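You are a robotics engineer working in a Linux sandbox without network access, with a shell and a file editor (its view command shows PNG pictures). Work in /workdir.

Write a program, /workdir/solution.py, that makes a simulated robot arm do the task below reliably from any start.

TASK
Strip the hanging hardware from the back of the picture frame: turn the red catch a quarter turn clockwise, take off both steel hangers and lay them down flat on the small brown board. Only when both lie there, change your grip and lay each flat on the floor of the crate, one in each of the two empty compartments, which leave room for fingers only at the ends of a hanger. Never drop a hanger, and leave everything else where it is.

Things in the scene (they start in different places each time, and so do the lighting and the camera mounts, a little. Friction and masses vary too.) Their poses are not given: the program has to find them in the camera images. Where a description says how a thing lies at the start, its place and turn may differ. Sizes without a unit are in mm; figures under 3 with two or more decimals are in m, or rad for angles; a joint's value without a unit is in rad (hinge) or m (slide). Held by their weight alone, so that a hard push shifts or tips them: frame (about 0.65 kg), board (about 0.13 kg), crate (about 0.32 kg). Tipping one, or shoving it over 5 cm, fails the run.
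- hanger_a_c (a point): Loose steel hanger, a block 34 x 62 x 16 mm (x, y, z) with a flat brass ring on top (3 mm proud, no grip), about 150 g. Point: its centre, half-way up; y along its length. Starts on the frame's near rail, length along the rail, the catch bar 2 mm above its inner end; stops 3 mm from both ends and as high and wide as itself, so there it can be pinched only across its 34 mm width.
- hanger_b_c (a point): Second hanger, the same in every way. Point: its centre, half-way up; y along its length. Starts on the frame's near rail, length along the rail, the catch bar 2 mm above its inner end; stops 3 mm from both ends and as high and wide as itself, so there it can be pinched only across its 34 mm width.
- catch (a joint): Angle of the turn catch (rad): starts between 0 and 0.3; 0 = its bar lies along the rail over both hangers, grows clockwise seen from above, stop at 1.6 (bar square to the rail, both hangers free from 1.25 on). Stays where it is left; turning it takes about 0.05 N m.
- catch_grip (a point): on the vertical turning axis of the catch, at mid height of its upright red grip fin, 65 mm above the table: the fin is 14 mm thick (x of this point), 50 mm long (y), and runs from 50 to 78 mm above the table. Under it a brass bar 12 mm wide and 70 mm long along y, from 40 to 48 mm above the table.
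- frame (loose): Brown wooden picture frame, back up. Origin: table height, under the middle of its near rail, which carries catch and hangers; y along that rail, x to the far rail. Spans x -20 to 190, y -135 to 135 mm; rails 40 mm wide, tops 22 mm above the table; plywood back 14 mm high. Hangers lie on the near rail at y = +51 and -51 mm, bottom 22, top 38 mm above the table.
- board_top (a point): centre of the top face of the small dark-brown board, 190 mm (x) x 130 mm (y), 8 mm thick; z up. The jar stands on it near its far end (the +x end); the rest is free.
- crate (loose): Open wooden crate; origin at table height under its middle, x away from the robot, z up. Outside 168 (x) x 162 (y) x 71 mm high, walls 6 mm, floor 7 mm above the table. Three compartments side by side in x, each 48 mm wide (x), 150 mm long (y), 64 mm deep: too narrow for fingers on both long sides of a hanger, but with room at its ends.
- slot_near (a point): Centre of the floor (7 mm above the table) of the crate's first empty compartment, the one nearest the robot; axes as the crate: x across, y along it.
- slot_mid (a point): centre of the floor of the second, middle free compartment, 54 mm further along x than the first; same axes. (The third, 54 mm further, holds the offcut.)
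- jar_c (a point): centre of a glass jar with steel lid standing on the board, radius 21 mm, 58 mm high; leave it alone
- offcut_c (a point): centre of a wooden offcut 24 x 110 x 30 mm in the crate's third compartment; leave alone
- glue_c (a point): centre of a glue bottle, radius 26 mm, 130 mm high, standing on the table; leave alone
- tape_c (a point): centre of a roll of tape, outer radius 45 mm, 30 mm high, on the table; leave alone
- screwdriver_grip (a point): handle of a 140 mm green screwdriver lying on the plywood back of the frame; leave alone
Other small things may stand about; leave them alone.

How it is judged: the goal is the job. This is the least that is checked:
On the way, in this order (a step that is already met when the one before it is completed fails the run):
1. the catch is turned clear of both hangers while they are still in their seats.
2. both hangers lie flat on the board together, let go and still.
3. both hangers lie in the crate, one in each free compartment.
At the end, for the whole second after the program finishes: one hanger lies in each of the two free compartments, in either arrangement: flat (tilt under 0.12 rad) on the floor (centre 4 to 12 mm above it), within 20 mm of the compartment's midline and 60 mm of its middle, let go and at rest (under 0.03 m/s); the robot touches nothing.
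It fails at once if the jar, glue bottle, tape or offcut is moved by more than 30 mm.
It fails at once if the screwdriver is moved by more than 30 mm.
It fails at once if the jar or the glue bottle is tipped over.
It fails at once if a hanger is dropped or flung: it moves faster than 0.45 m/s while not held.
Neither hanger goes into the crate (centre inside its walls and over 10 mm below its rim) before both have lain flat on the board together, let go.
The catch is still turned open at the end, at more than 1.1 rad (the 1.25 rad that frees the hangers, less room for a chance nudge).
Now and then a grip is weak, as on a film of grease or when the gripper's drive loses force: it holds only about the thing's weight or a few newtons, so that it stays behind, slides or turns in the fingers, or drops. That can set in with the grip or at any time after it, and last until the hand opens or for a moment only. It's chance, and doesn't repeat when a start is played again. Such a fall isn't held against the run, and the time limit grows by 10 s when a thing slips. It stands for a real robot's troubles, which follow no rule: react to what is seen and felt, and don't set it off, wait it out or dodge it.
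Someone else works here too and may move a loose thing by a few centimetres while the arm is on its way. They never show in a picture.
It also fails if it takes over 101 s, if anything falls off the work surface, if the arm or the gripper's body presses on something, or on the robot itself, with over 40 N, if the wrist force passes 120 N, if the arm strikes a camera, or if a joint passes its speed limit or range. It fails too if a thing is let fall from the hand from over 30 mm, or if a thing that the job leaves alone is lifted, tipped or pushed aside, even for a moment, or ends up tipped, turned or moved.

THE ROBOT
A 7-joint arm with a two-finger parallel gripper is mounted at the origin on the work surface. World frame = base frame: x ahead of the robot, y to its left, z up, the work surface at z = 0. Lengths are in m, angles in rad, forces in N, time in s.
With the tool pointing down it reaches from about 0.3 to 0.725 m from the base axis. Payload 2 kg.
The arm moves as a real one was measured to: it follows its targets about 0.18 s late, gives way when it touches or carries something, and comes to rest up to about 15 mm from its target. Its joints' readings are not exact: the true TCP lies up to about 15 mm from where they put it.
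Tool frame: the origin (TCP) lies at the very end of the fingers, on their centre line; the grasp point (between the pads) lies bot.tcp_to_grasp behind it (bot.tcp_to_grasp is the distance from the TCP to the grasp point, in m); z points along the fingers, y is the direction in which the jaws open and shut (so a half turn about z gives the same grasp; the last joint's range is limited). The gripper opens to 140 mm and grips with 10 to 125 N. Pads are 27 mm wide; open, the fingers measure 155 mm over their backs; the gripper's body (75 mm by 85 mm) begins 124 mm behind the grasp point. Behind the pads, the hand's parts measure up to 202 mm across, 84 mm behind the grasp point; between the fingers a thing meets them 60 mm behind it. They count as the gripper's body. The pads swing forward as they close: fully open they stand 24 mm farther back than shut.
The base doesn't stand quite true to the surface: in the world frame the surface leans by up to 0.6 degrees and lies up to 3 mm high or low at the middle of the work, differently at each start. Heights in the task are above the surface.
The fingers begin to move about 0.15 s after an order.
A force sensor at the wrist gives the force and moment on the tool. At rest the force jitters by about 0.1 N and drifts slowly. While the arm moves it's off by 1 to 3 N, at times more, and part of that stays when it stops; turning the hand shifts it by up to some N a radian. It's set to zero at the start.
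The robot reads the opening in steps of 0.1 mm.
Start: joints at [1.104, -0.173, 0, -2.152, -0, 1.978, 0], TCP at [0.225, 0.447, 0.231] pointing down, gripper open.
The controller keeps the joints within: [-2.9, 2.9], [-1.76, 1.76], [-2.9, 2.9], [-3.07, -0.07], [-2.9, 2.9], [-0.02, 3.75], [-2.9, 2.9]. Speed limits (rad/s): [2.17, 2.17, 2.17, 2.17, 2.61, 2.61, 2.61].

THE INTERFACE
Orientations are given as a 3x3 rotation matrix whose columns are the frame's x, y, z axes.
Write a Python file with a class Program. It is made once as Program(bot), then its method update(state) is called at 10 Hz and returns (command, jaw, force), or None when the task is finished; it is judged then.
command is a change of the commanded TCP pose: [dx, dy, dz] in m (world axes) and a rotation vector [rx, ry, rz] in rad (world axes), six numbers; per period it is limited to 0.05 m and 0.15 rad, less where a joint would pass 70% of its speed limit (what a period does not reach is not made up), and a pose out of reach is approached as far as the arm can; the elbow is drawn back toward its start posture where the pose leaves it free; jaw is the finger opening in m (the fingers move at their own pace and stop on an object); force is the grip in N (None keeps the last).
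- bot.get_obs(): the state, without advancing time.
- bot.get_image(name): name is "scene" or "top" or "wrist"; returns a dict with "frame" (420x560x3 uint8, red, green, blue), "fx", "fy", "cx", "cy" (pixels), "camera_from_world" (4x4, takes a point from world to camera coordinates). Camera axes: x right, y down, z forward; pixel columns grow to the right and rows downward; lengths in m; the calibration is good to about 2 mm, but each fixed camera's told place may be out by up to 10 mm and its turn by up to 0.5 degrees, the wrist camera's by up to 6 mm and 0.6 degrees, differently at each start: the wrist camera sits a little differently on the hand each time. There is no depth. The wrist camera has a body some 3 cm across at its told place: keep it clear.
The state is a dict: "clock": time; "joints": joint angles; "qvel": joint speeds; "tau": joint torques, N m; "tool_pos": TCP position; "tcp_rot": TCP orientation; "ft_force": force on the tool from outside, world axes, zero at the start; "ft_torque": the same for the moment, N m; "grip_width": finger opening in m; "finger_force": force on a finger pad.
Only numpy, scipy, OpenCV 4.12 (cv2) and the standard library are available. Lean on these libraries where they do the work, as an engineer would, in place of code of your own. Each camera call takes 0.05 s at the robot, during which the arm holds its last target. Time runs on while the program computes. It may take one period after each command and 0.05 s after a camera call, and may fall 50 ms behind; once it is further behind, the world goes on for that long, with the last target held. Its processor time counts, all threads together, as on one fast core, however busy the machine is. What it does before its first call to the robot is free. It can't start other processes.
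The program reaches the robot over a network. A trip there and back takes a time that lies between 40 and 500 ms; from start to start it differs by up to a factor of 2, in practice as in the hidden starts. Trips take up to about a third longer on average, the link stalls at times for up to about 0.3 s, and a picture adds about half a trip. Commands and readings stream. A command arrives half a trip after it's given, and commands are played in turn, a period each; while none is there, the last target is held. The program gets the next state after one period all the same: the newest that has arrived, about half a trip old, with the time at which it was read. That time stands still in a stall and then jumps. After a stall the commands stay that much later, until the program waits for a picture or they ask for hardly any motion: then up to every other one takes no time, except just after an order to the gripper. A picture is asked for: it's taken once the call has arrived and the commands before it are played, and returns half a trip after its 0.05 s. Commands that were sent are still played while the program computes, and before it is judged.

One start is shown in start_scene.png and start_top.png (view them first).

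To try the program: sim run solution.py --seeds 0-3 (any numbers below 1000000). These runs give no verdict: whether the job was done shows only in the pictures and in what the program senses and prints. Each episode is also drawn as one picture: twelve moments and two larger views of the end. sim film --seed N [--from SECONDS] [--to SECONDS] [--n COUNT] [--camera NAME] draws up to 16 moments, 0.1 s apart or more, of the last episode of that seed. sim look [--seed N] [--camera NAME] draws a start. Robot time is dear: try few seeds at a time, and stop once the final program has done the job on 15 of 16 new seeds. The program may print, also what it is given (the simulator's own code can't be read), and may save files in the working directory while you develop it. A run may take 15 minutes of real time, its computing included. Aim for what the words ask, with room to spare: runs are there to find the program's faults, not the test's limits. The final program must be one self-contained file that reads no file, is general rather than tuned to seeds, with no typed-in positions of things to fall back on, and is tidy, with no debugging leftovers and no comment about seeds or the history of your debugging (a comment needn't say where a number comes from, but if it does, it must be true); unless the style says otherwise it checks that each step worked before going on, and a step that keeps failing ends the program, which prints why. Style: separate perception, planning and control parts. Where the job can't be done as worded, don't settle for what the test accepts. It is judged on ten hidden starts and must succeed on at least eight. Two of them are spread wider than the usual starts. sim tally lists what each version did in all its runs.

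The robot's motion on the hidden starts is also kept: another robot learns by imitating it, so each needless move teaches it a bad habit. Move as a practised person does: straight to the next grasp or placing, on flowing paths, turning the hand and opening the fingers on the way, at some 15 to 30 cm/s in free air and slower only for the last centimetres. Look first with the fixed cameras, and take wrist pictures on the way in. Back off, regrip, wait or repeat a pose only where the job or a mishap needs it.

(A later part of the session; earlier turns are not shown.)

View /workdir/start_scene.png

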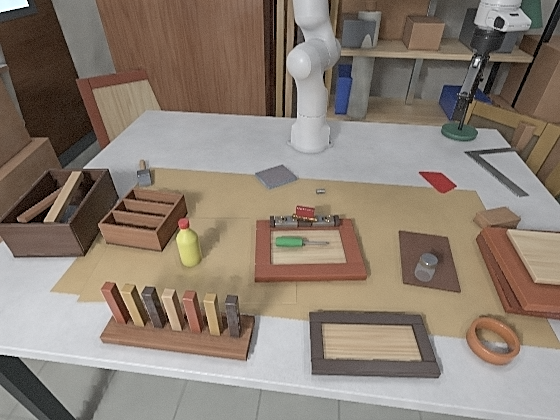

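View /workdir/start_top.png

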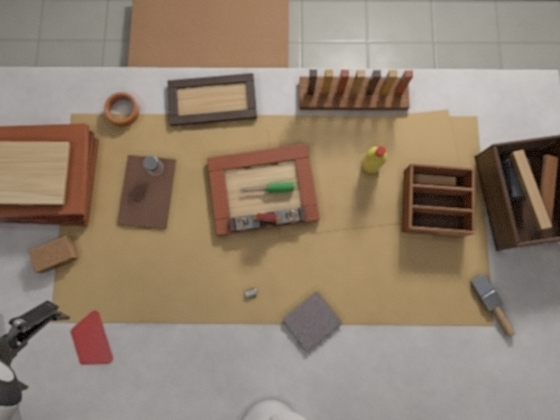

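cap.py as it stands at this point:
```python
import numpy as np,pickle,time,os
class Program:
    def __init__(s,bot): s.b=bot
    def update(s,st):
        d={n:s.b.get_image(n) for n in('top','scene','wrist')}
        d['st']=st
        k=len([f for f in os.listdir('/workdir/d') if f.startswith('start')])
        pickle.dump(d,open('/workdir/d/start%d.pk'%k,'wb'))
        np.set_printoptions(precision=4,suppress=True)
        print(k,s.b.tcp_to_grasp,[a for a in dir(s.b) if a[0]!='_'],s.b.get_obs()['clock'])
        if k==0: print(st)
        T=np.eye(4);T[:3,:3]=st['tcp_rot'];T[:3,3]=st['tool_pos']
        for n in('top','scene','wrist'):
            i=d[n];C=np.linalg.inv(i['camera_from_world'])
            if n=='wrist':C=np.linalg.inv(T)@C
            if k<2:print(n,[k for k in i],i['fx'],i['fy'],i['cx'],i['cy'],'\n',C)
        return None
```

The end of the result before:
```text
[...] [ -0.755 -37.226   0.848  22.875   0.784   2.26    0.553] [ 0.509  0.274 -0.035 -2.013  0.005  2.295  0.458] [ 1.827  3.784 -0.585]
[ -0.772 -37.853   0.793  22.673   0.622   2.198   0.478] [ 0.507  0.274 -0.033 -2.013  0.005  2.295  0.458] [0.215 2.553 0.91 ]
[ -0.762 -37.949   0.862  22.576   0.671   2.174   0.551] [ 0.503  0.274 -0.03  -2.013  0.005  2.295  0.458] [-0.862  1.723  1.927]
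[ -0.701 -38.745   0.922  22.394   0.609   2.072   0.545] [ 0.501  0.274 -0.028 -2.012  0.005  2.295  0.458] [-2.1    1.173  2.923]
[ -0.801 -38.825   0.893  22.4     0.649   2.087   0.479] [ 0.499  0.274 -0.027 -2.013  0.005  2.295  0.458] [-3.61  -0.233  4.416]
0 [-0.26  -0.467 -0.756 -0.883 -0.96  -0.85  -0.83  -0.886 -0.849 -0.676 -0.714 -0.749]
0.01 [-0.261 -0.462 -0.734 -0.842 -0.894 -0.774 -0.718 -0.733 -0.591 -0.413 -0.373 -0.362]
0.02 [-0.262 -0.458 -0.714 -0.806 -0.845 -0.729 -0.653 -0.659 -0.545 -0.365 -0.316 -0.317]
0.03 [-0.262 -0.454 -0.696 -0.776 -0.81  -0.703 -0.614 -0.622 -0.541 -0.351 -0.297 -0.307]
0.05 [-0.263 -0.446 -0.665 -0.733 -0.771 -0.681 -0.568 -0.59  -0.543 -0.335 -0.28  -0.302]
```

```bash
cd /workdir; cat > p_head.py <<'E'
"""Take both hangers off the picture frame, lay them on the board, then in the crate.

Perception  fits edge models of the known things to the camera pictures.
Control     makes the lagging, sticking arm follow smooth paths and watches the grip.
Planning    orders the job, checks each step and recovers a hanger that slips.

Lengths are in m, angles in rad. A pose is a 4x4 matrix. Poses found with the wrist camera
are in the frame of the joint readings, so the error of those readings cancels near the thing.
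"""
from collections import namedtuple

import cv2
import numpy as np
from scipy.spatial.transform import Rotation

cv2.setNumThreads(1)

# ======================================================================================
# Geometry
# ======================================================================================

MM = 1e-3
UP = np.array([0.0, 0.0, 1.0])
HANGER_WIDTH, HANGER_LENGTH, HANGER_HEIGHT = 34 * MM, 62 * MM, 16 * MM
RAIL_TOP, PLYWOOD_TOP, SEAT_Y = 22 * MM, 14 * MM, 51 * MM
FIN_THICKNESS, FIN_TOP = 14 * MM, 78 * MM
BOARD_TOP = 8 * MM
CRATE_FLOOR, CRATE_RIM = 7 * MM, 71 * MM
SLOT_X = (-54 * MM, 0.0)
PAD_WIDTH, PAD_THICKNESS, PAD_LENGTH = 27 * MM, 7.5 * MM, 65 * MM


def make_pose(position=(0, 0, 0), yaw=0.0):
    pose = np.eye(4)
    pose[:2, :2] = [[np.cos(yaw), -np.sin(yaw)], [np.sin(yaw), np.cos(yaw)]]
    pose[:3, 3] = position
    return pose


def transform(pose, points):
    return np.asarray(points, float) @ pose[:3, :3].T + pose[:3, 3]


def relative(pose, points):
    """World points in the coordinates of a pose."""
    return (np.asarray(points, float) - pose[:3, 3]) @ pose[:3, :3]


def yaw_of(pose):
    return np.arctan2(pose[1, 0], pose[0, 0])


def nearest_turn(angle, wanted, period=np.pi):
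    """The equivalent of an angle that is closest to the wanted one."""
    return wanted + (angle - wanted + period / 2) % period - period / 2


def pad_setback(opening):
    """How far the fingertips stand behind the TCP: they swing on links 0.1 m long."""
    return 0.1 * (0.9988 - np.sqrt(1 - (opening / 0.2 - 0.049) ** 2))


def box_corners(xs, ys, zs):
    return np.array([(x, y, z) for x in xs for y in ys for z in zs])

E
cat > p_perc.py <<'E'

# ======================================================================================
# Perception
# ======================================================================================

# Picture channels. The colour ratios hardly change in a shadow.
BRIGHT, RED, MAGENTA, BLUE, GREY = range(5)

Fit = namedtuple("Fit", "pose support")


class View:
    """One picture with its camera and a mask of what the hand leaves visible."""

    def __init__(self, image):
        self.focal = np.array([image["fx"], image["fy"]])
        self.centre = np.array([image["cx"], image["cy"]])
        self.pose = np.linalg.inv(image["camera_from_world"])
        self.rgb = cv2.GaussianBlur(image["frame"].astype(np.float32), (0, 0), 0.7)
        r, g, b = cv2.split(cv2.log(self.rgb + 12))
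        self.channels = [g, r - g, r + b - 2 * g, b - r, self.rgb[..., 1] / 128]
        self.visible = np.ones(g.shape, np.float32)

    def project(self, points):
        local = relative(self.pose, points)
        return local[..., :2] / np.maximum(local[..., 2:], 0.01) * self.focal + self.centre

    def hide(self, points):
        hull = cv2.convexHull(np.round(self.project(points)).astype(np.int32))
        cv2.fillConvexPoly(self.visible, hull, 0)
        cv2.polylines(self.visible, [hull], True, 0, 7)

    def sample(self, channel, pixels):
        return cv2.remap(self.channels[channel], pixels.astype(np.float32), None,
                         cv2.INTER_LINEAR, borderMode=cv2.BORDER_REPLICATE)

    def sees(self, pixels):
        return cv2.remap(self.visible, pixels.astype(np.float32), None, cv2.INTER_NEAREST) > 0


class Shape:
    """Points on the level edges of a thing, each with the change of colour across it."""

    def __init__(self, spacing):
        self.spacing = spacing
        self.points, self.normals = np.zeros((0, 3)), np.zeros((0, 3))
        self.foot, self.channel, self.contrast = np.zeros(0), np.zeros(0, int), np.zeros(0)

    def edge(self, start, end, top, foot, channel, contrast):
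        """Add an edge, in mm. On its left the channel is higher by at least `contrast`.

        Where the camera sees the side face under the edge, the outline lies at height `foot`.
        """
        start, end = np.array(start, float), np.array(end, float)
        length = np.linalg.norm(end - start)
        count = max(2, round(length / self.spacing))
        xy = start + np.outer((np.arange(count) + 1) / (count + 1), end - start)
        dx, dy = (end - start) / length
        self.points = np.vstack([self.points, np.c_[xy, np.full(count, top)] * MM])
        self.normals = np.vstack([self.normals, np.tile([dy, -dx, 0], (count, 1))])
        self.foot = np.r_[self.foot, np.full(count, foot * MM)]
        self.channel = np.r_[self.channel, np.full(count, channel)]
        self.contrast = np.r_[self.contrast, np.full(count, contrast)]
        return self

    def outline(self, corners, *style):
        for start, end in zip(corners, corners[1:]):
            self.edge(start, end, *style)
        return self

    def rectangle(self, x0, x1, y0, y1, *style):
        return self.outline([(x0, y0), (x1, y0), (x1, y1), (x0, y1), (x0, y0)], *style)

    def seen_from(self, eye):
        points = self.points.copy()
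        side_shows = np.sum((eye - points) * self.normals, axis=1) > 0
        points[side_shows, 2] = self.foot[side_shows]
        return points


def crate_shape():
    shape = Shape(10).rectangle(-84, 84, -81, 81, 71, 0, RED, 0.08)
    for x in (-54, 0, 54):
        shape.rectangle(x - 24, x + 24, -75, 75, 71, 71, BRIGHT, -0.15)
    return shape


FRAME = (Shape(10).rectangle(-20, 190, -135, 135, 22, 0, MAGENTA, 0.2)
         .outline([(20, 95), (150, 95), (150, -95), (20, -95)], 22, 14, MAGENTA, 0.2))
BOARD = Shape(8).rectangle(-95, 95, -65, 65, 8, 0, MAGENTA, 0.15)
CRATE = crate_shape()
FIN = Shape(3).rectangle(-7, 7, -25, 25, 78, 50, RED, 0.3)
HANGER = Shape(3).rectangle(-17, 17, -31, 31, 16, 16, BLUE, 0.15)


def edge_profiles(view, shape, pose, reach):
    """Contrast along the normal of each model edge point, within `reach` pixels of it."""
    points = shape.seen_from(relative(pose, view.pose[:3, 3]))
    along = np.cross(UP, shape.normals)
    pixels = view.project(transform(pose, points))
    tangent = view.project(transform(pose, points + MM * along)) - pixels
    normals = tangent[:, ::-1] * [1, -1] / np.linalg.norm(tangent, axis=1, keepdims=True)
    outward = view.project(transform(pose, points + MM * shape.normals)) - pixels
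    normals *= np.sign(np.sum(normals * outward, axis=1))[:, None]
    steps = np.arange(-reach - 1, reach + 2)
    lines = pixels[:, None] + steps[:, None] * normals[:, None]
    values = np.zeros(lines.shape[:2])
    for channel in np.unique(shape.channel):
        rows = shape.channel == channel
        values[rows] = view.sample(channel, lines[rows])
    strength = 1.5 * (values[:, :-2] - values[:, 2:]) / shape.contrast[:, None]
    seen = view.sees(lines).all(axis=1)
    return points[seen], pixels[seen], normals[seen], strength[seen]


def edge_offsets(strength, reach):
    """Subpixel place and strength of the best edge in each profile; near ones are preferred."""
    steps = np.arange(-reach, reach + 1)
    inner = strength[:, 1:-1]
    peaks = (inner >= strength[:, :-2]) & (inner >= strength[:, 2:])
    merit = np.sqrt(np.maximum(inner, 0)) * peaks * np.exp(-0.5 * (steps[1:-1] / reach) ** 2)
    best = merit.argmax(axis=1) + 1
    rows = np.arange(len(best))
    left, middle, right = (strength[rows, best + k] for k in (-1, 0, 1))
    shift = 0.5 * (left - right) / np.minimum(left - 2 * middle + right, -1e-6)
    found = merit.max(axis=1) > 0
    return steps[best] + np.clip(shift, -1, 1), np.clip(middle, 0, 1) * found


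def refine(view, shape, start, spread, reaches=(7, 5, 3, 3)):
    """Fit a pose to the edges. `spread` is its prior: shift and turn along the shape's axes."""
    def posed(change):
        step = np.eye(4)
        step[:3, :3] = Rotation.from_rotvec(change[3:]).as_matrix()
        step[:3, 3] = change[:3]
        return start @ step

    spread = np.maximum(spread, 1e-7)
    change, support = np.zeros(6), 0.0
    for reach in reaches:
        pose = posed(change)
        points, pixels, normals, strength = edge_profiles(view, shape, pose, reach)
        if len(points) < 0.2 * len(shape.points):
            return Fit(start, 0.0)
        offsets, quality = edge_offsets(strength, reach)
        motions = [np.broadcast_to(axis, points.shape) for axis in np.eye(3)]
        motions += [np.cross(axis, points) for axis in np.eye(3)]
        moved = view.project(transform(pose, points + 1e-5 * np.array(motions)))
        jacobian = np.sum((moved - pixels) * normals, axis=2).T / 1e-5 * spread
        step = np.zeros(6)
        for scale in (reach, reach / 2, reach / 4, reach / 4):
            weights = quality / (1 + ((offsets - jacobian @ step) / scale) ** 2) ** 2
            weighted = jacobian.T * weights
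            step = np.linalg.solve(weighted @ jacobian + np.eye(6),
                                   weighted @ offsets - change / spread)
        change += step * spread
        support = np.mean(quality * (np.abs(offsets - jacobian @ step) < 1.5))
    return Fit(posed(change), support)


def search(view, shape, centre, span, yaws, cell, count=1):
    """Best level poses of a shape within `span` of a point, by matching its top edges."""
    margin = int(np.linalg.norm(shape.points[:, :2], axis=1).max() / cell) + 2
    nx, ny = (np.broadcast_to(span, 2) / cell).astype(int)
    gx, gy = np.meshgrid(np.arange(-nx - margin, nx + margin + 1),
                         np.arange(-ny - margin, ny + margin + 1), indexing="ij")
    top = shape.points[:, 2].max()
    pixels = view.project(centre + np.dstack([gx * cell, gy * cell, np.full(gx.shape, top)]))
    seen = view.sees(pixels)
    slopes = {}
    for channel in np.unique(shape.channel):
        plan = view.sample(channel, pixels)
        slopes[channel] = (cv2.Sobel(plan, -1, 0, 1, scale=0.25),
                           cv2.Sobel(plan, -1, 1, 0, scale=0.25))

    responses = {}

    def response(channel, contrast, sector):
        if (channel, contrast, sector) not in responses:
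            c, s = float(np.cos(sector * np.pi / 12)), float(np.sin(sector * np.pi / 12))
            sx, sy = slopes[channel]
            across = -(c * sx + s * sy) / float(contrast)
            match = np.clip(across - np.abs((c * sy - s * sx) / float(contrast)), 0, 1)
            match = cv2.blur(cv2.dilate(match, np.ones((3, 3))), (3, 3))
            responses[channel, contrast, sector] = np.where(seen, match, np.float32(0.3))
        return responses[channel, contrast, sector]

    stride = max(1, len(shape.points) // 50)
    best = np.zeros((2 * nx + 1, 2 * ny + 1), np.float32)
    best_yaw = np.zeros(best.shape)
    for yaw in yaws:
        turn = make_pose(yaw=yaw)
        cells = np.round(transform(turn, shape.points)[:, :2] / cell).astype(int) + margin
        normals = transform(turn, shape.normals)
        sectors = np.round(np.arctan2(normals[:, 1], normals[:, 0]) * 12 / np.pi).astype(int) % 24
        score = np.zeros_like(best)
        for k in range(0, len(cells), stride):
            i, j = cells[k]
            match = response(shape.channel[k], shape.contrast[k], sectors[k])
            score += match[i:i + 2 * nx + 1, j:j + 2 * ny + 1]
        best_yaw[score > best] = yaw
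        best = np.maximum(best, score)

    poses, apart = [], int(0.02 / cell)
    for _ in range(count):
        i, j = np.unravel_index(best.argmax(), best.shape)
        poses.append(make_pose(centre + [(i - nx) * cell, (j - ny) * cell, 0], best_yaw[i, j]))
        best[max(0, i - apart):i + apart + 1, max(0, j - apart):j + apart + 1] = 0
    return poses


def best_fit(view, shape, starts, spread):
    return max((refine(view, shape, start, spread) for start in starts), key=lambda f: f.support)


ON_SURFACE = np.array([0.02, 0.02, 0, 0, 0, 0.2])
NEAR_SURFACE = np.array([0.02, 0.02, 0.01, 0.008, 0.008, 0.2])


def finger_shape(opening):
    """The dark outline of both fingertips, in a frame at the TCP with z up the fingers."""
    shape, half, tip = Shape(1.5), opening / 2 / MM, pad_setback(opening) / MM
    x = PAD_WIDTH / 2 / MM
    for y0, y1 in ((half, half + 7.5), (-half - 7.5, -half)):
        shape.edge((-x, y1), (-x, y0), tip, tip, GREY, -0.15)
    shape.edge((-x, half), (x, half), tip, tip, GREY, -0.15)
    shape.edge((x, -half), (-x, -half), tip, tip, GREY, -0.15)
    return shape


def hand_outline(opening, holding):
    """Convex parts that hide the scene from the wrist camera, in the same frame."""
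    half, tip = opening / 2, pad_setback(opening)
    parts = []
    for side in (1, -1):
        ys = side * np.array([half, half + PAD_THICKNESS])
        parts.append(box_corners((-0.0135, 0.0135), ys, (tip, tip + PAD_LENGTH)))
        knuckle = box_corners((-0.019, 0.019), side * np.array([half, half + 0.042]),
                              (tip + 0.058, tip + 0.08))
        root = box_corners((-0.02, 0.02), side * np.array([0.005, 0.065]), [0.16])
        parts.append(np.vstack([knuckle, root]))
    if holding:
        length = HANGER_WIDTH + HANGER_LENGTH - opening
        parts.append(box_corners((-length / 2 - 0.003, length / 2 + 0.003), (-half, half),
                                 (tip - 0.006, tip + 0.017)))
    return parts
E
cat > dbg.py <<'E'
import cv2,numpy as np
def draw(view,items,sc=2):
    im=cv2.resize(np.clip(view.rgb[...,::-1]*(0.75+.25*view.visible[...,None]),0,255).astype(np.uint8),None,fx=sc,fy=sc,interpolation=cv2.INTER_CUBIC)
    for sh,pose in items:
        e=(view.pose[:3,3]-pose[:3,3])@pose[:3,:3]
        for p in view.project(sh.seen_from(e)@pose[:3,:3].T+pose[:3,3]):
            if abs(p).max()<5000: cv2.circle(im,tuple(np.round(((p+.5)*sc-.5)*8).astype(int).tolist()),9,(255,255,0),-1,cv2.LINE_AA,3)
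    return im
def grid(ims,cols):
    ims=list(ims)
    while len(ims)%cols: ims.append(ims[0]*0)
    return np.vstack([np.hstack(ims[i:i+cols]) for i in range(0,len(ims),cols)])
def ps(P):
    from scipy.spatial.transform import Rotation as R
    return '[%6.1f %6.1f %5.1f | %5.1f %5.1f %6.1f]'%(*P[:3,3]*1e3,*R.from_matrix(P[:3,:3]).as_euler('xyz',degrees=True))
E
cat p_head.py p_perc.py > pp.py
cat > t1.py <<'E'
from pp import *;from dbg import *;import pickle,time
log,pics=pickle.load(open('d/ex.pk','rb'))
d=pickle.load(open('d/start1.pk','rb'))
v=View(d['top']);P={}
for n,s in(('f',FRAME),('b',BOARD),('c',CRATE)):
    t=time.process_time();c=search(v,s,np.array([.52,0,0]),(.24,.56),np.arange(-.7,.71,.07),.004,3);t1=time.process_time()
    fs=[refine(v,s,p,ON_SURFACE) for p in c];print(n,t1-t,time.process_time()-t1,[ps(f.pose)+'%.2f'%f.support for f in fs]);P[n]=max(fs,key=lambda f:f.support).pose
FL=np.diag([1,-1,-1,1.])
T=np.eye(4);T[:3,:3]=d['st']['tcp_rot'];T[:3,3]=d['st']['tool_pos'];K=np.linalg.inv(T@FL)@np.linalg.inv(d['wrist']['camera_from_world'])
def cal(im,w):
    v=View(im);v.pose=K;s=finger_shape(w);f=best_fit(v,s,search(v,s,np.zeros(3),.012,[0],.001),np.array([.01,.01,.01,0,0,.01]));return f,v,s
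ims=[]
for k in range(4):
    f,v,s=cal(pickle.load(open('d/start%d.pk'%k,'rb'))['wrist'],.14);print('start',k,ps(f.pose),f.support)
    if k==1:off=f.pose
ims.append(draw(v,[(s,f.pose)],1.5))
for i,p in enumerate(pics[:21]):
    if i in(8,17):continue
    w=p['after']['grip_width'];f,v,s=cal(p,w)
    v=View(p);H=v.pose@np.linalg.inv(K);v.pose=H@np.linalg.inv(off)@K
    for part in hand_outline(w,False):v.hide(transform(H,part))
    n='f' if i<10 or i==13 else 'c' if i<13 else 'b';sh={'f':FRAME,'b':BOARD,'c':CRATE}[n]
    t=time.process_time();g=best_fit(v,sh,search(v,sh,P[n][:3,3],.06,yaw_of(P[n])+np.arange(-.3,.31,.05),.003),NEAR_SURFACE);t=time.process_time()-t
    print(i,'%.3f'%w,ps(f.pose),'%.2f'%f.support,n,ps(g.pose),'%.2f %.3f'%(g.support,t))
    it=[(sh,g.pose),(s,H)]
    if n=='f':
        q=best_fit(v,FIN,[g.pose@make_pose(yaw=-a) for a in(0,.2)],np.array([.002,.002,0,0,0,.3]));it.append((FIN,q.pose));print('     fin',ps(np.linalg.inv(g.pose)@q.pose),'%.2f'%q.support,end='')
        for y in(SEAT_Y,-SEAT_Y):
            q=refine(v,HANGER,g.pose@make_pose((0,y,RAIL_TOP)),ON_SURFACE);it.append((HANGER,q.pose));print(ps(np.linalg.inv(g.pose)@q.pose),'%.2f'%q.support,end='')
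        print()
    if i in(2,9,12,16,18):ims.append(draw(v,it,1.5))
cv2.imwrite('m.png',grid(ims,2))
E
python3 t1.py
```

View /workdir/m.png

```text
f 0.03193572 0.006694210000000034 ['[ 458.1  -97.9  -0.0 |   0.0   0.0  -11.4]0.86', '[ 458.2  -97.9  -0.0 |   0.0   0.0  -11.5]0.86', '[ 458.2  -97.9  -0.0 |   0.0   0.0  -11.5]0.86']
b 0.024743079999999917 0.005657420000000135 ['[ 586.5  277.9  -0.0 |  -0.0   0.0   -2.3]0.60', '[ 566.5  -47.7   0.0 |  -0.0  -0.0  -11.6]0.52', '[ 538.5 -187.0   0.0 |  -0.0  -0.0  -11.1]0.52']
c 0.028867039999999955 0.007000930000000016 ['[ 494.2 -399.0   0.0 |   0.0   0.0    3.2]0.64', '[ 493.1 -374.7   0.0 |   0.0   0.0    3.4]0.55', '[ 440.4 -402.5  -0.0 |   0.0   0.0    3.3]0.40']
start 0 [  -0.2    1.2   4.1 |  -0.0  -0.0    0.1] 1.0
start 1 [   3.3    2.7   3.3 |  -0.0  -0.0    0.3] 1.0
start 2 [   2.8   -2.9   2.4 |  -0.0   0.0    0.4] 1.0
start 3 [   4.4    2.5   0.5 |   0.0   0.0   -0.3] 1.0
0 0.070 [   3.0    2.8   4.8 |  -0.0   0.0    0.2] 0.96 f [ 468.2 -106.7  -5.8 |   0.0  -0.0  -10.6] 0.77 0.009
     fin [  -3.7   -3.1  -0.0 |   0.0  -0.0   -5.7] 0.70[  -1.0   51.3  22.0 |   0.0  -0.0    0.1] 0.66[  -5.4  -54.0  22.0 |   0.0  -0.0    2.6] 0.46
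1 0.070 [   2.6    2.9   5.8 |  -0.0   0.0    0.2] 0.95 f [ 459.2 -110.4   1.6 |  -0.6  -0.7  -10.9] 0.73 0.009
     fin [  -2.5    0.2  -0.0 |  -0.0  -0.0   -5.3] 0.64[  -0.2   52.8  22.0 |   0.0  -0.0    0.3] 0.92[  -0.8  -50.6  22.0 |   0.0  -0.0    0.2] 0.91
2 0.070 [   2.3    3.1   6.9 |  -0.0   0.0    0.2] 0.90 f [ 457.7 -107.7   0.8 |  -0.0  -0.2  -10.7] 0.69 0.009
     fin [  -1.0    0.9  -0.0 |  -0.0  -0.0   -5.0] 0.66[  -0.2   53.2  22.0 |   0.0  -0.0    0.3] 0.91[  -0.6  -50.2  22.0 |   0.0  -0.0    0.3] 0.92
3 0.050 [   0.7    4.0  12.1 |  -0.0   0.0    0.1] 0.76 f [ 457.8 -107.6   0.8 |  -0.1  -0.2  -10.8] 0.68 0.009
     fin [  -1.0    0.6   0.0 |  -0.0  -0.0   -4.9] 0.63[  -0.3   53.1  22.0 |   0.0  -0.0    0.2] 0.91[  -0.6  -50.4  22.0 |   0.0  -0.0    0.3] 0.92
4 0.034 [  -0.8    4.2  16.8 |   0.0  -0.0   -0.1] 0.80 f [ 458.1 -106.8   5.3 |  -0.0  -0.1  -10.8] 0.74 0.009
     fin [  -1.3   -1.9  -0.0 |   0.0  -0.0   -4.3] 0.73[  -0.9   50.1  22.0 |  -0.0   0.0    0.5] 0.85[  -1.0  -51.1  22.0 |  -0.0  -0.0    0.2] 0.89
5 0.014 [   4.0    2.4   3.0 |   0.0  -0.0   -0.3] 0.74 f [ 458.4 -106.8   5.1 |   0.0  -0.2  -10.9] 0.74 0.010
     fin [  -1.4   -1.9  -0.0 |   0.0  -0.0   -5.8] 0.68[  -0.0   51.0  22.0 |  -0.0   0.0   -0.0] 0.00[  -1.2  -51.2  22.0 |  -0.0  -0.0    0.3] 0.89
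6 0.000 [   4.7    0.8  -0.0 |  -0.0   0.0    0.0] 0.55 f [ 458.2 -106.7   5.4 |  -0.0  -0.2  -10.9] 0.75 0.009
     fin [  -1.0   -1.2   0.0 |   0.0  -0.0   -6.6] 0.59[  -0.0   51.0  22.0 |   0.0   0.0    0.0] 0.00[  -1.0  -51.2  22.0 |  -0.0   0.0    0.3] 0.91
7 0.090 [   2.8    2.9   4.8 |  -0.0  -0.0    0.2] 0.98 f [ 457.9 -107.5   0.9 |  -0.1  -0.5  -10.7] 0.66 0.009
     fin [  -1.0    0.6  -0.0 |  -0.0  -0.0   -5.7] 0.65[  -0.3   53.0  22.0 |   0.0  -0.0    0.2] 0.91[  -0.7  -50.4  22.0 |   0.0  -0.0    0.3] 0.91
9 0.090 [   3.3    2.5   3.7 |  -0.0   0.0    0.3] 1.00 f [ 459.2 -110.1   1.1 |   0.0  -0.3  -10.7] 0.52 0.009
     fin [  -3.9    2.8  -0.0 |  -0.0  -0.0   -5.3] 0.85[  -2.5   53.4  22.0 |   0.0  -0.0    0.2] 0.82[  -2.6  -49.6  22.0 |  -0.0   0.0    0.9] 0.80
10 0.090 [   2.8    2.2   5.6 |  -0.0   0.0    0.4] 0.78 c [ 491.7 -398.3   2.8 |   0.3   0.4    3.7] 0.68 0.008
11 0.090 [  13.7   11.7  -6.5 |  -0.0   0.0    0.3] 0.46 c [ 488.5 -413.9   2.7 |  -0.5   1.0    3.9] 0.96 0.009
12 0.090 [   3.5    2.4   5.2 |  -0.0   0.0    0.2] 0.55 c [ 489.9 -410.0   2.2 |  -0.1   0.4    4.0] 0.95 0.008
13 0.090 [   3.2    2.8   4.8 |   0.0   0.0   -0.0] 0.82 f [ 459.1 -111.5   2.7 |  -0.2  -0.2  -11.0] 0.68 0.009
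     fin [  -0.7   -0.0  -0.0 |   0.0  -0.0   -7.2] 0.53[  -2.6   51.9  22.0 |   0.0  -0.0   -1.4] 0.72[  -2.9  -50.3  22.0 |  -0.0  -0.0    1.7] 0.88
14 0.090 [   3.4    2.6   3.3 |  -0.0  -0.0    0.2] 1.00 b [ 588.3  271.0  -6.0 |  -0.0  -0.2   -1.0] 0.98 0.007
15 0.090 [   3.4    2.6   3.4 |  -0.0  -0.0    0.3] 1.00 b [ 589.0  267.5   0.7 |  -0.0  -0.1   -1.5] 0.75 0.007
16 0.090 [   3.5    2.5   3.3 |  -0.0  -0.0    0.2] 1.00 b [ 586.0  269.9   1.3 |  -0.0  -0.1   -1.3] 0.80 0.007
18 0.090 [   3.6    2.5   3.0 |  -0.0  -0.0    0.3] 1.00 b [ 587.5  266.8   3.5 |  -0.1  -0.5   -1.4] 0.72 0.007
19 0.090 [   3.5    2.5   3.0 |  -0.0  -0.0    0.3] 1.00 b [ 587.7  266.6   2.0 |  -0.1  -0.2   -1.6] 0.72 0.007
20 0.090 [   3.6    2.5   3.0 |  -0.0  -0.0    0.3] 1.00 b [ 587.7  266.7   1.8 |  -0.1  -0.1   -1.5] 0.71 0.007
```

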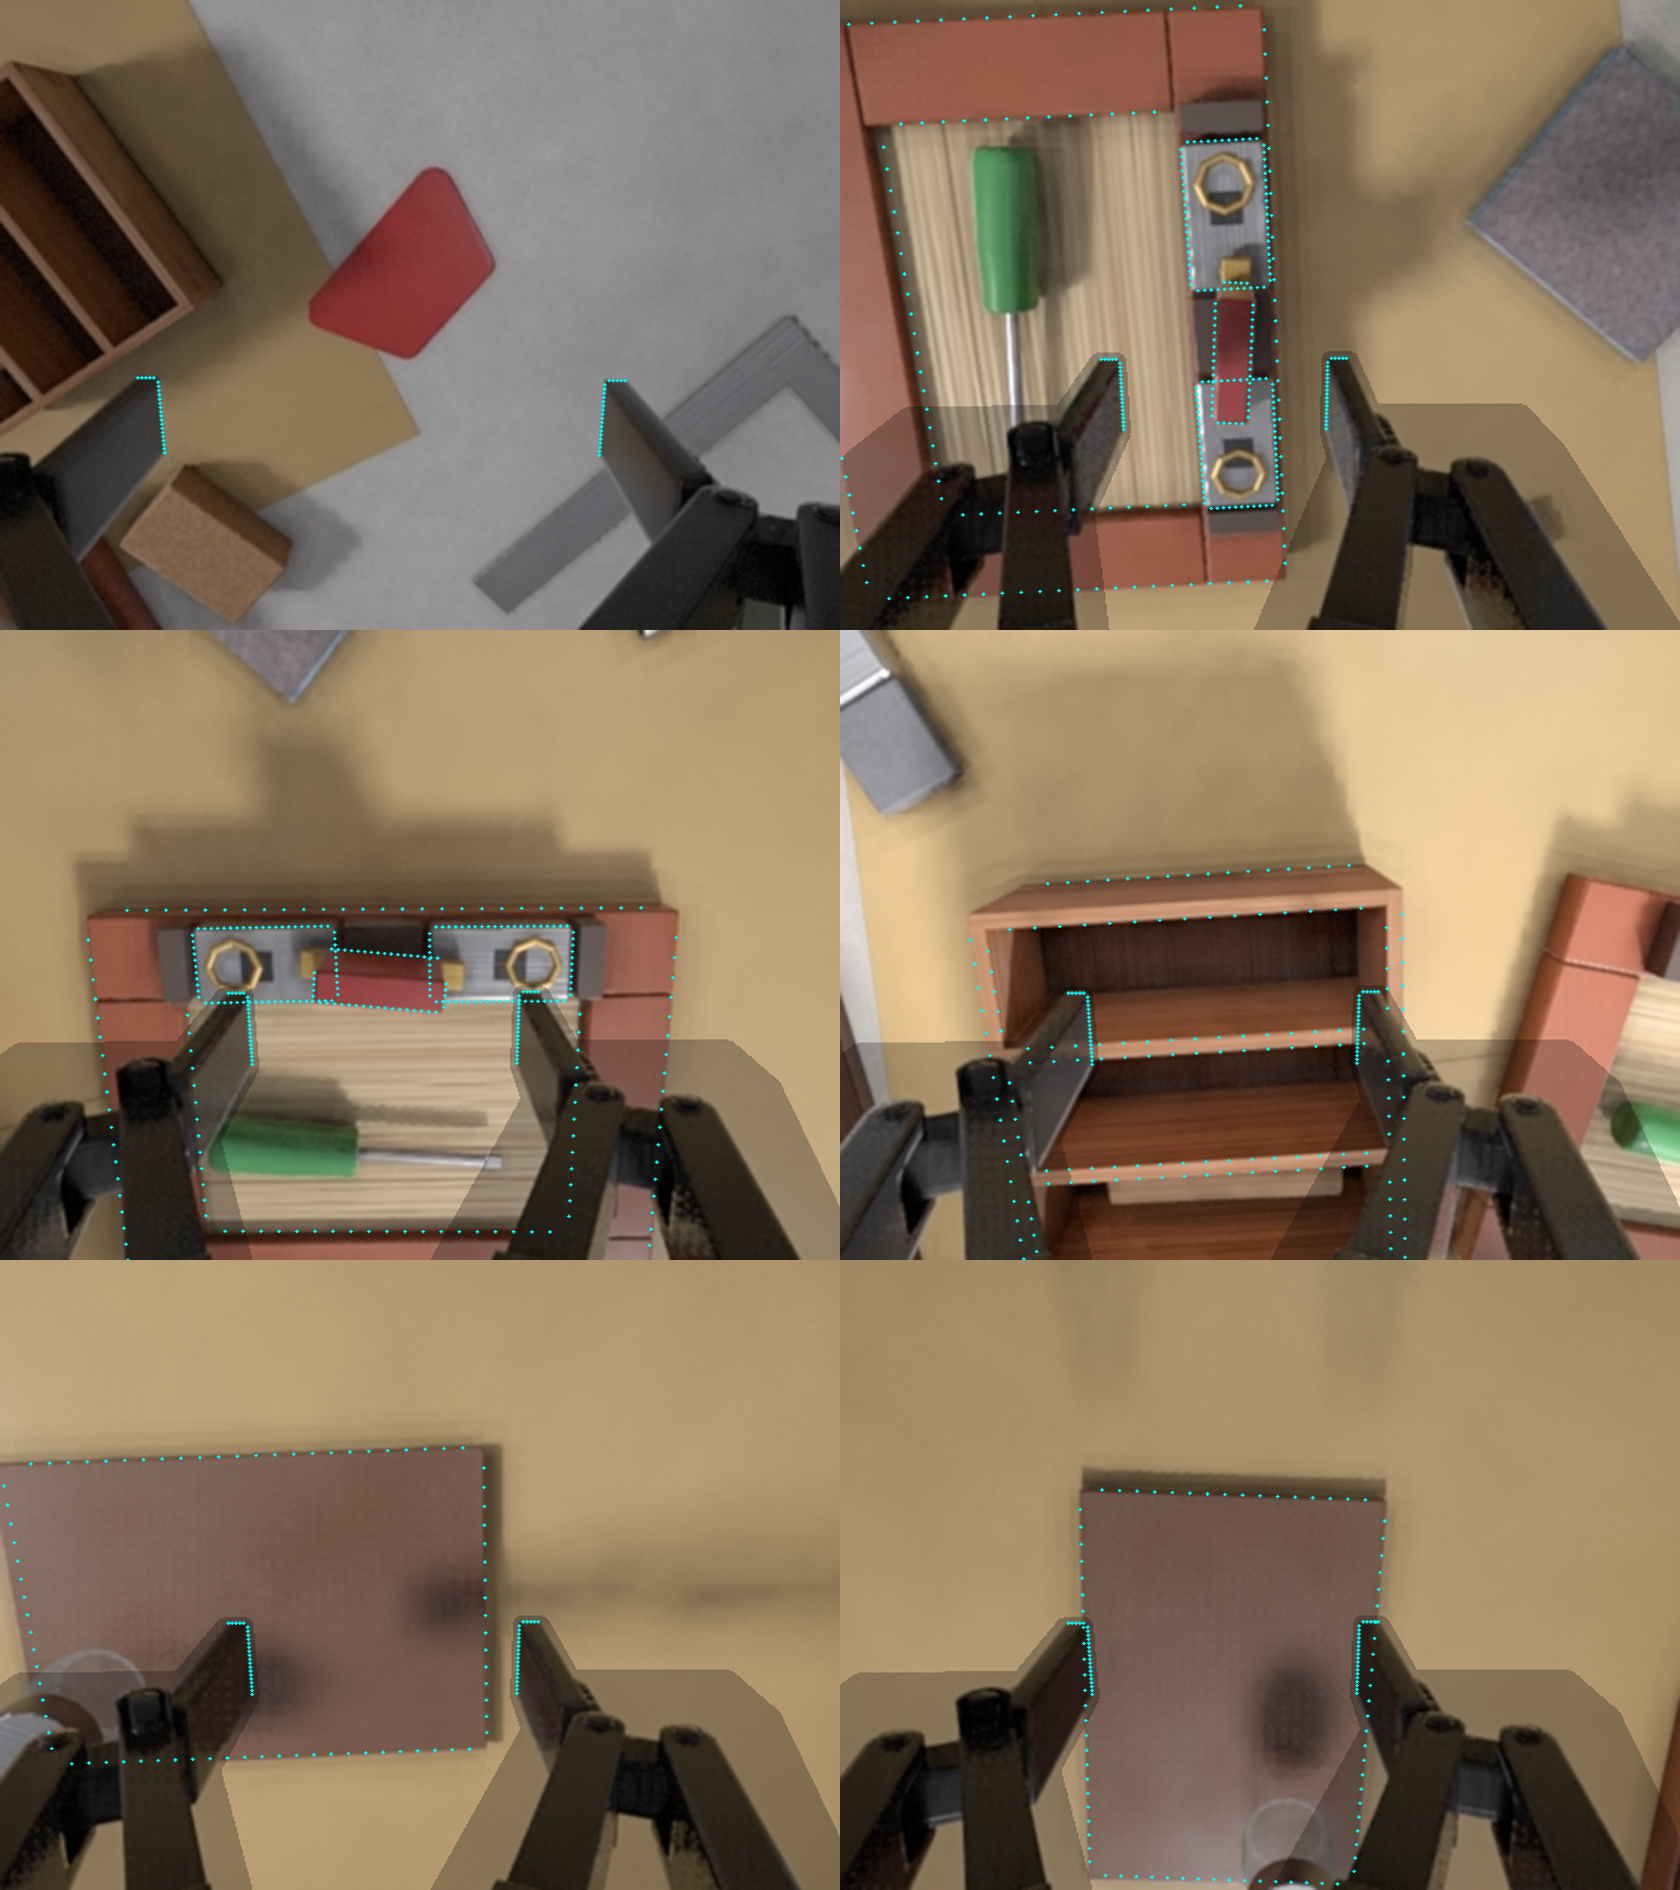

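```bash
cd /workdir; cat > t2.py <<'E'
exec(open('t1.py').read().split("ims.append(draw(v,[(s,f.pose)],1.5))")[0])
LO=np.array([.02,.02,.02,.05,.05,.2])
F2=(Shape(10).rectangle(-20, 190, -135, 135, 22, 22, MAGENTA, 0.2).outline([(20, 95), (150, 95), (150, -95), (20, -95)], 22, 22, MAGENTA, 0.2))
B2=Shape(8).rectangle(-95, 95, -65, 65, 8, 8, MAGENTA, 0.15)
ims=[]
for i,p in enumerate(pics[:21]):
    if i in(8,17,3,5,6,19,20):continue
    w=p['after']['grip_width']
    v=View(p);H=v.pose@np.linalg.inv(K);v.pose=H@np.linalg.inv(off)@K
    for part in hand_outline(w,False):v.hide(transform(H,part))
    n='f' if i<10 or i==13 else 'c' if i<13 else 'b'
    for sh in {'f':[FRAME,F2],'b':[BOARD,B2],'c':[CRATE]}[n]:
        g=best_fit(v,sh,search(v,sh,P[n][:3,3],.06,yaw_of(P[n])+np.arange(-.3,.31,.05),.003),LO);g=refine(v,sh,g.pose,LO)
        print(i,n,ps(g.pose),'%.2f'%g.support)
    if i in(1,2,9,11,12,15):
        im=draw(v,[],1.7);pts,px,nn,st=edge_profiles(v,sh,g.pose,5);o,q=edge_offsets(st,5)
        for a,b,c in zip(px,nn,o):
            cv2.line(im,tuple((a*1.7).astype(int).tolist()),tuple(((a+b*c*10)*1.7).astype(int).tolist()),(255,255,0));cv2.circle(im,tuple((a*1.7).astype(int).tolist()),1,(0,0,255))
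        ims.append(im)
cv2.imwrite('m.png',grid(ims,2))
E
python3 t2.py
```

View /workdir/m.png

```text
f 0.07792087000000003 0.007135030000000042 ['[ 458.1  -97.9  -0.0 |   0.0   0.0  -11.4]0.86', '[ 458.2  -97.9  -0.0 |   0.0   0.0  -11.5]0.86', '[ 458.2  -97.9  -0.0 |   0.0   0.0  -11.5]0.86']
b 0.02540321999999995 0.00597932000000001 ['[ 586.5  277.9  -0.0 |  -0.0   0.0   -2.3]0.60', '[ 566.5  -47.7   0.0 |  -0.0  -0.0  -11.6]0.52', '[ 538.5 -187.0   0.0 |  -0.0  -0.0  -11.1]0.52']
c 0.03126562999999993 0.007094850000000097 ['[ 494.2 -399.0   0.0 |   0.0   0.0    3.2]0.64', '[ 493.1 -374.7   0.0 |   0.0   0.0    3.4]0.55', '[ 440.4 -402.5  -0.0 |   0.0   0.0    3.3]0.40']
start 0 [  -0.2    1.2   4.1 |  -0.0  -0.0    0.1] 1.0
start 1 [   3.3    2.7   3.3 |  -0.0  -0.0    0.3] 1.0
start 2 [   2.8   -2.9   2.4 |  -0.0   0.0    0.4] 1.0
start 3 [   4.4    2.5   0.5 |   0.0   0.0   -0.3] 1.0
0 f [ 469.8 -105.9 -11.8 |   1.4  -1.7  -10.9] 0.80
0 f [ 464.2 -106.7  -4.5 |   1.9  -2.1  -11.1] 0.82
1 f [ 459.2 -110.4   1.0 |  -0.8  -1.1  -10.9] 0.72
1 f [ 459.2 -110.3   0.8 |  -0.9  -1.1  -10.9] 0.82
2 f [ 458.5 -107.6   0.2 |  -0.5  -2.2  -10.6] 0.78
2 f [ 457.3 -107.5   1.8 |  -1.1   1.0  -10.8] 0.78
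4 f [ 458.3 -107.7  -0.4 |  -0.2  -2.7  -10.5] 0.79
4 f [ 457.3 -107.3   2.7 |  -1.4   1.5  -10.9] 0.76
7 f [ 458.4 -107.5   0.3 |  -0.6  -2.1  -10.6] 0.73
7 f [ 457.3 -107.4   0.9 |  -0.7   0.8  -10.8] 0.76
9 f [ 459.4 -108.4   0.4 |  -2.4  -0.9  -11.0] 0.57
9 f [ 455.9 -109.2   0.9 |  -0.6   1.0  -10.6] 0.64
10 c [ 491.5 -397.8   2.9 |   0.7   0.6    3.7] 0.68
11 c [ 488.3 -415.2   2.5 |  -1.7   1.6    3.5] 0.94
12 c [ 490.1 -411.4   1.8 |  -1.5   0.4    3.8] 0.99
13 f [ 458.9 -110.7   6.3 |  -1.4   1.2  -11.2] 0.78
13 f [ 457.5 -111.6  -0.5 |  -1.1  -1.4  -10.7] 0.84
14 b [ 588.5  270.6  -5.2 |  -0.2  -1.7   -1.6] 0.98
14 b [ 587.8  266.3   0.7 |   0.2  -1.5   -1.5] 0.98
15 b [ 589.2  267.1   4.1 |  -2.4  -2.5   -1.6] 0.87
15 b [ 589.2  266.5   4.6 |  -1.7  -2.3   -1.6] 0.87
16 b [ 586.4  269.5   5.0 |  -1.6  -2.2   -1.4] 0.92
16 b [ 586.4  268.8   5.4 |  -0.9  -2.1   -1.4] 0.91
18 b [ 587.8  267.0   3.6 |  -0.5  -1.8   -1.3] 0.83
18 b [ 586.8  267.1   4.1 |  -0.1  -2.3   -1.2] 0.83
```

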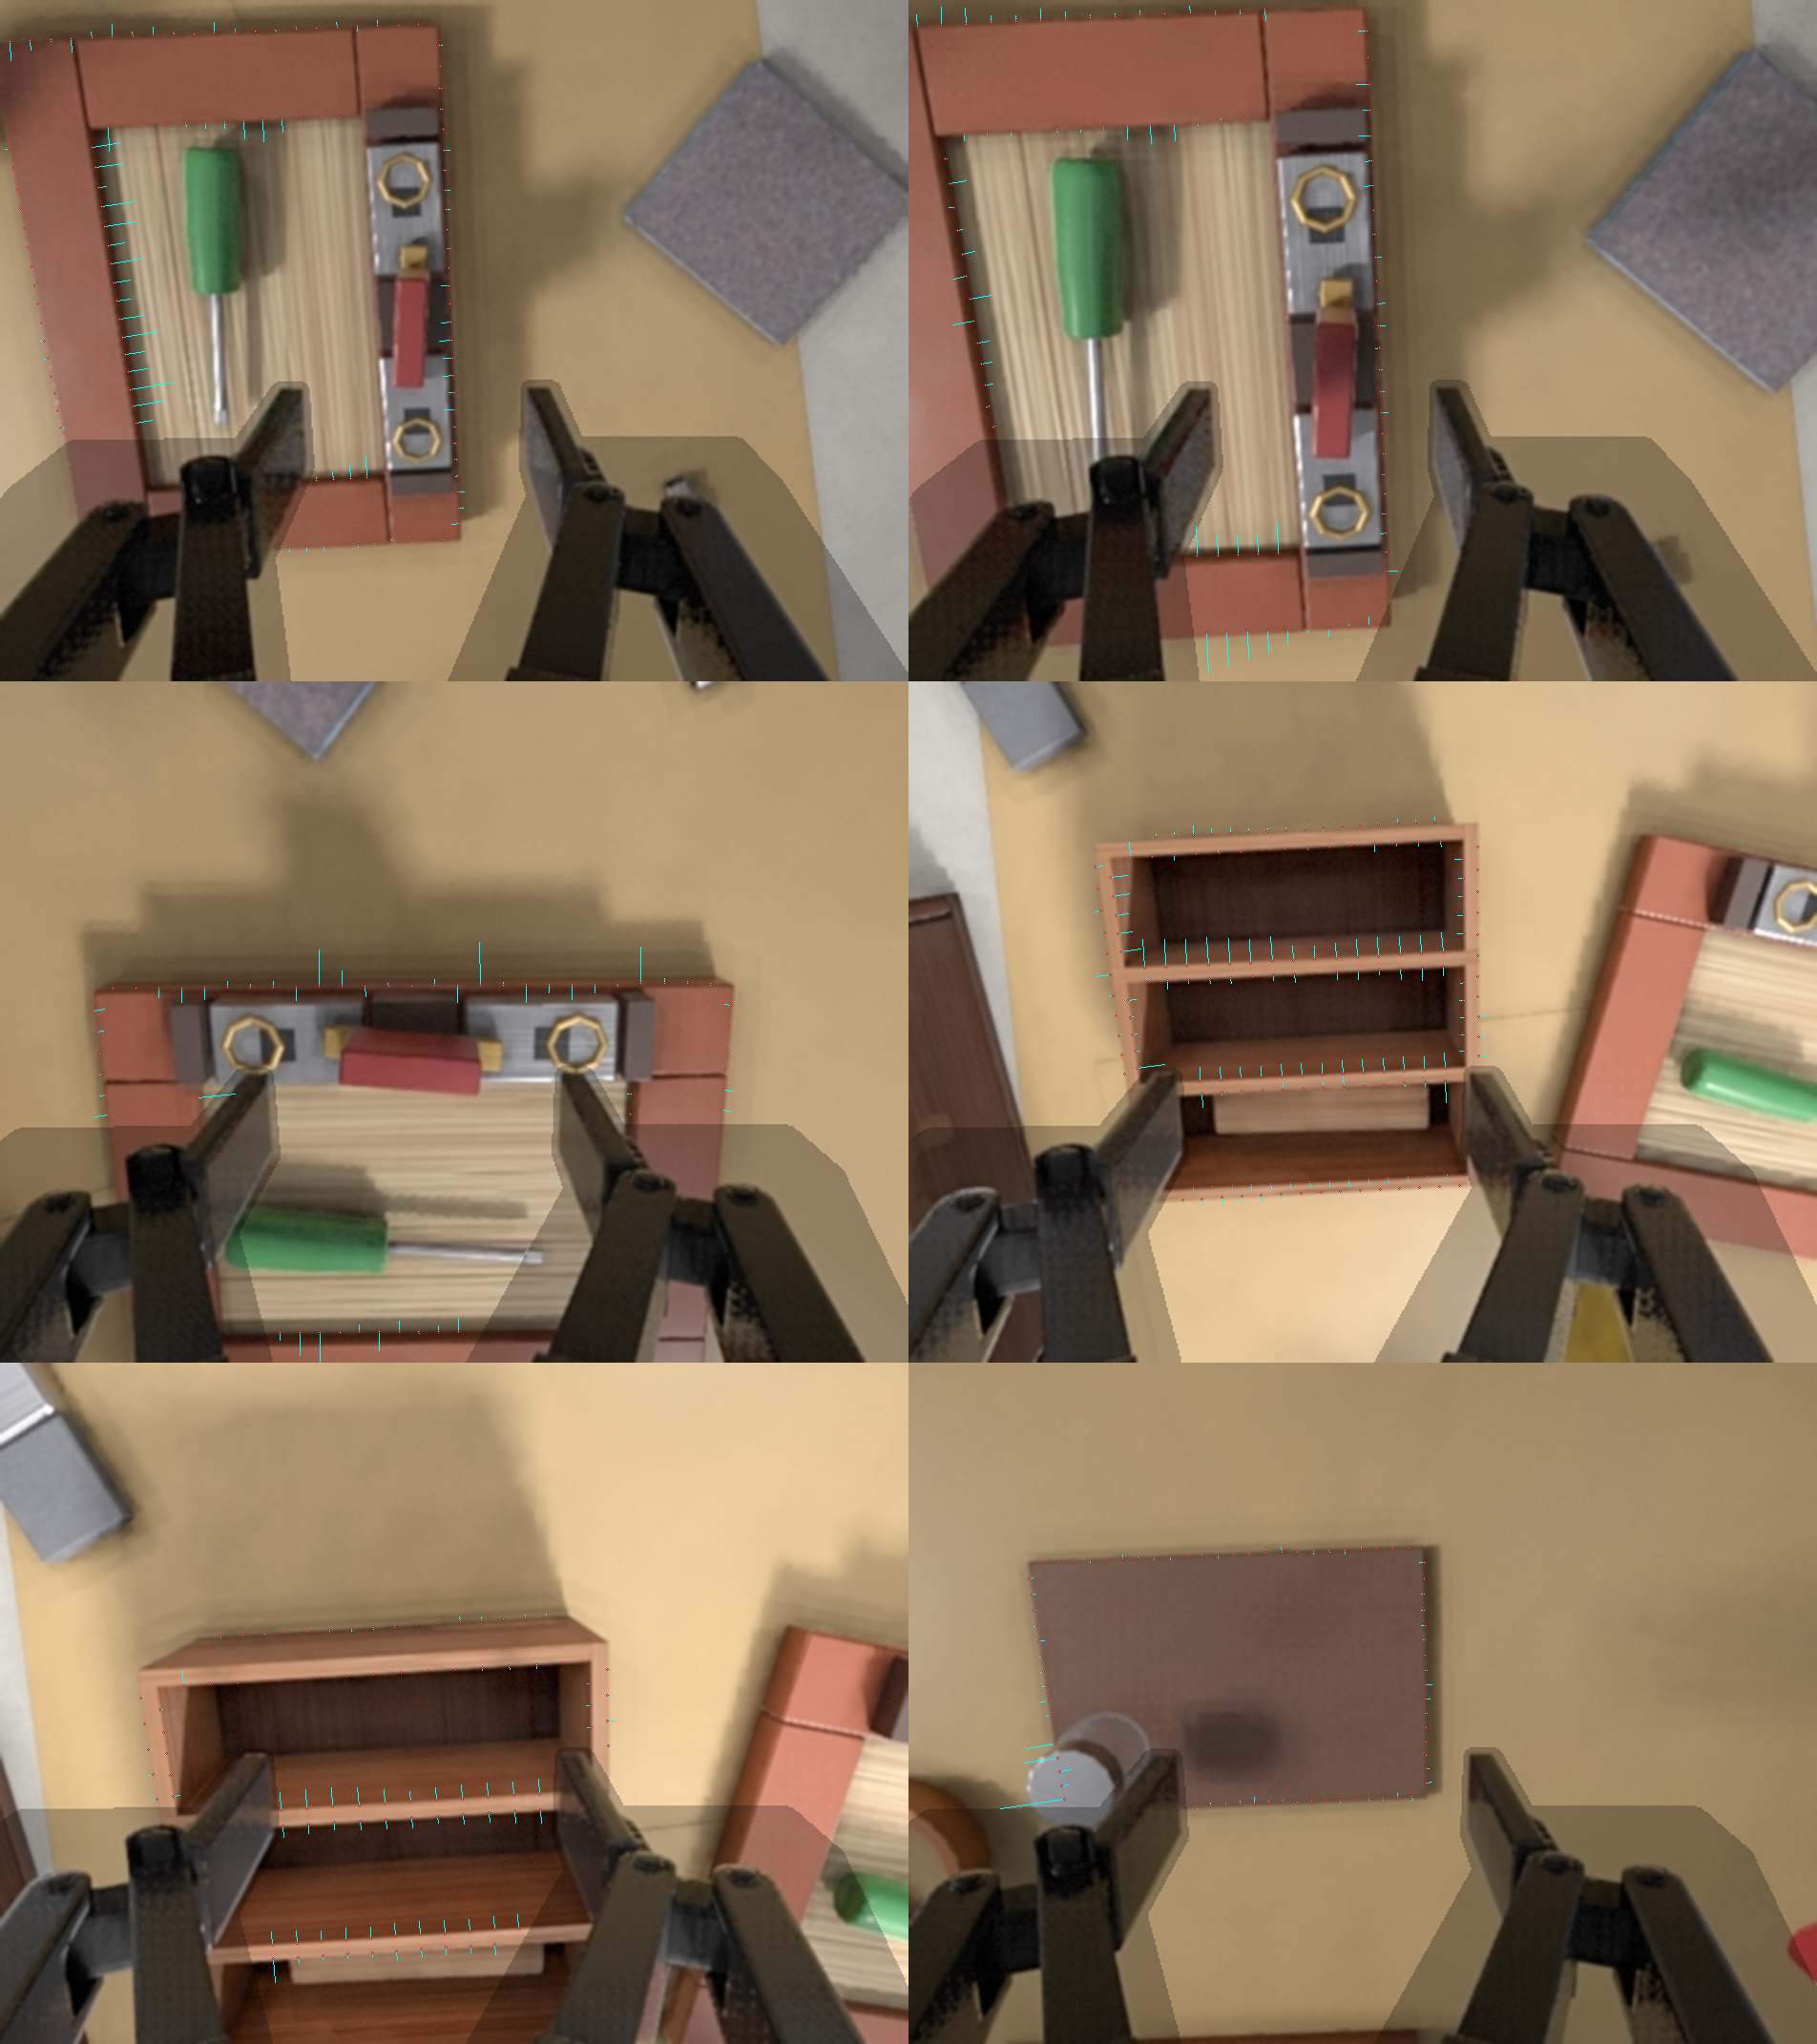

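```bash
cd /workdir; cat > t3.py <<'E'
from pp import *;import pickle
from scipy.optimize import least_squares
log,pics=pickle.load(open('d/ex.pk','rb'))
def line(v,ch,a,b,sgn,R=6):
    a,b=np.array(a,float),np.array(b,float);L=np.linalg.norm(b-a);t=(b-a)/L;n=np.array([-t[1],t[0]])
    s=np.arange(0,L,2.);st=np.arange(-R,R+.01,.25);px=a+s[:,None,None]*t+st[None,:,None]*n
    val=cv2.GaussianBlur(v.sample(ch,px),(0,0),sigmaX=3,sigmaY=1);g=np.abs(np.gradient(val,axis=1));o=st[g.argmax(1)]
    return a+s[:,None]*t+o[:,None]*n
def k1(v,P):
    def r(k):
        x=(P-v.centre)/v.focal;x=x*(1-k[0]*(x**2).sum(1,keepdims=True));x=x-x.mean(0);return x@np.linalg.svd(x)[2][1]*v.focal[0]
    f=least_squares(r,[0.],loss='soft_l1',f_scale=.3);return f.x,np.std(f.fun),np.std(r([0]))
v=View(pics[2]);print(k1(v,line(v,GREY,(8,17),(275,5),1)),k1(v,line(v,MAGENTA,(2,24),(56,305),1)))
v=View(pics[1]);print(k1(v,line(v,GREY,(5,25),(265,17),1)))
v=View(pics[9]);print(k1(v,line(v,RED,(70,188),(445,183),1)))
v=View(pics[16]);print(k1(v,line(v,GREY,(5,136),(315,125),1)))
v=View(pics[11]);print(k1(v,line(v,RED,(120,100),(345,87),1)))
for k in range(4):
    d=pickle.load(open('d/start%d.pk'%k,'rb'))
    if k==1:
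        v=View(d['wrist']);print(k1(v,line(v,BLUE,(122,3),(218,180),1)))
        v=View(d['top']);print('top',k1(v,line(v,GREY,(10,69),(535,66),1,4)))
E
python3 t3.py
```

```text
(array([-0.00238601]), np.float64(0.3447901267827983), np.float64(0.34490938213450995)) (array([0.05121714]), np.float64(0.8458066435326642), np.float64(0.8708420208005555))
(array([0.08312093]), np.float64(1.114065163590299), np.float64(1.2727248393639312))
(array([0.93045901]), np.float64(1.5674347208826849), np.float64(1.8076778966526355))
(array([0.00633646]), np.float64(0.1700139450181163), np.float64(0.17153800794504706))
(array([-0.04264666]), np.float64(0.28157440371058795), np.float64(0.3058937073935046))
(array([0.04573898]), np.float64(0.08302928107816308), np.float64(0.08717954040841502))
top (array([0.04795171]), np.float64(0.6133982233856998), np.float64(0.9521332359346036))
```

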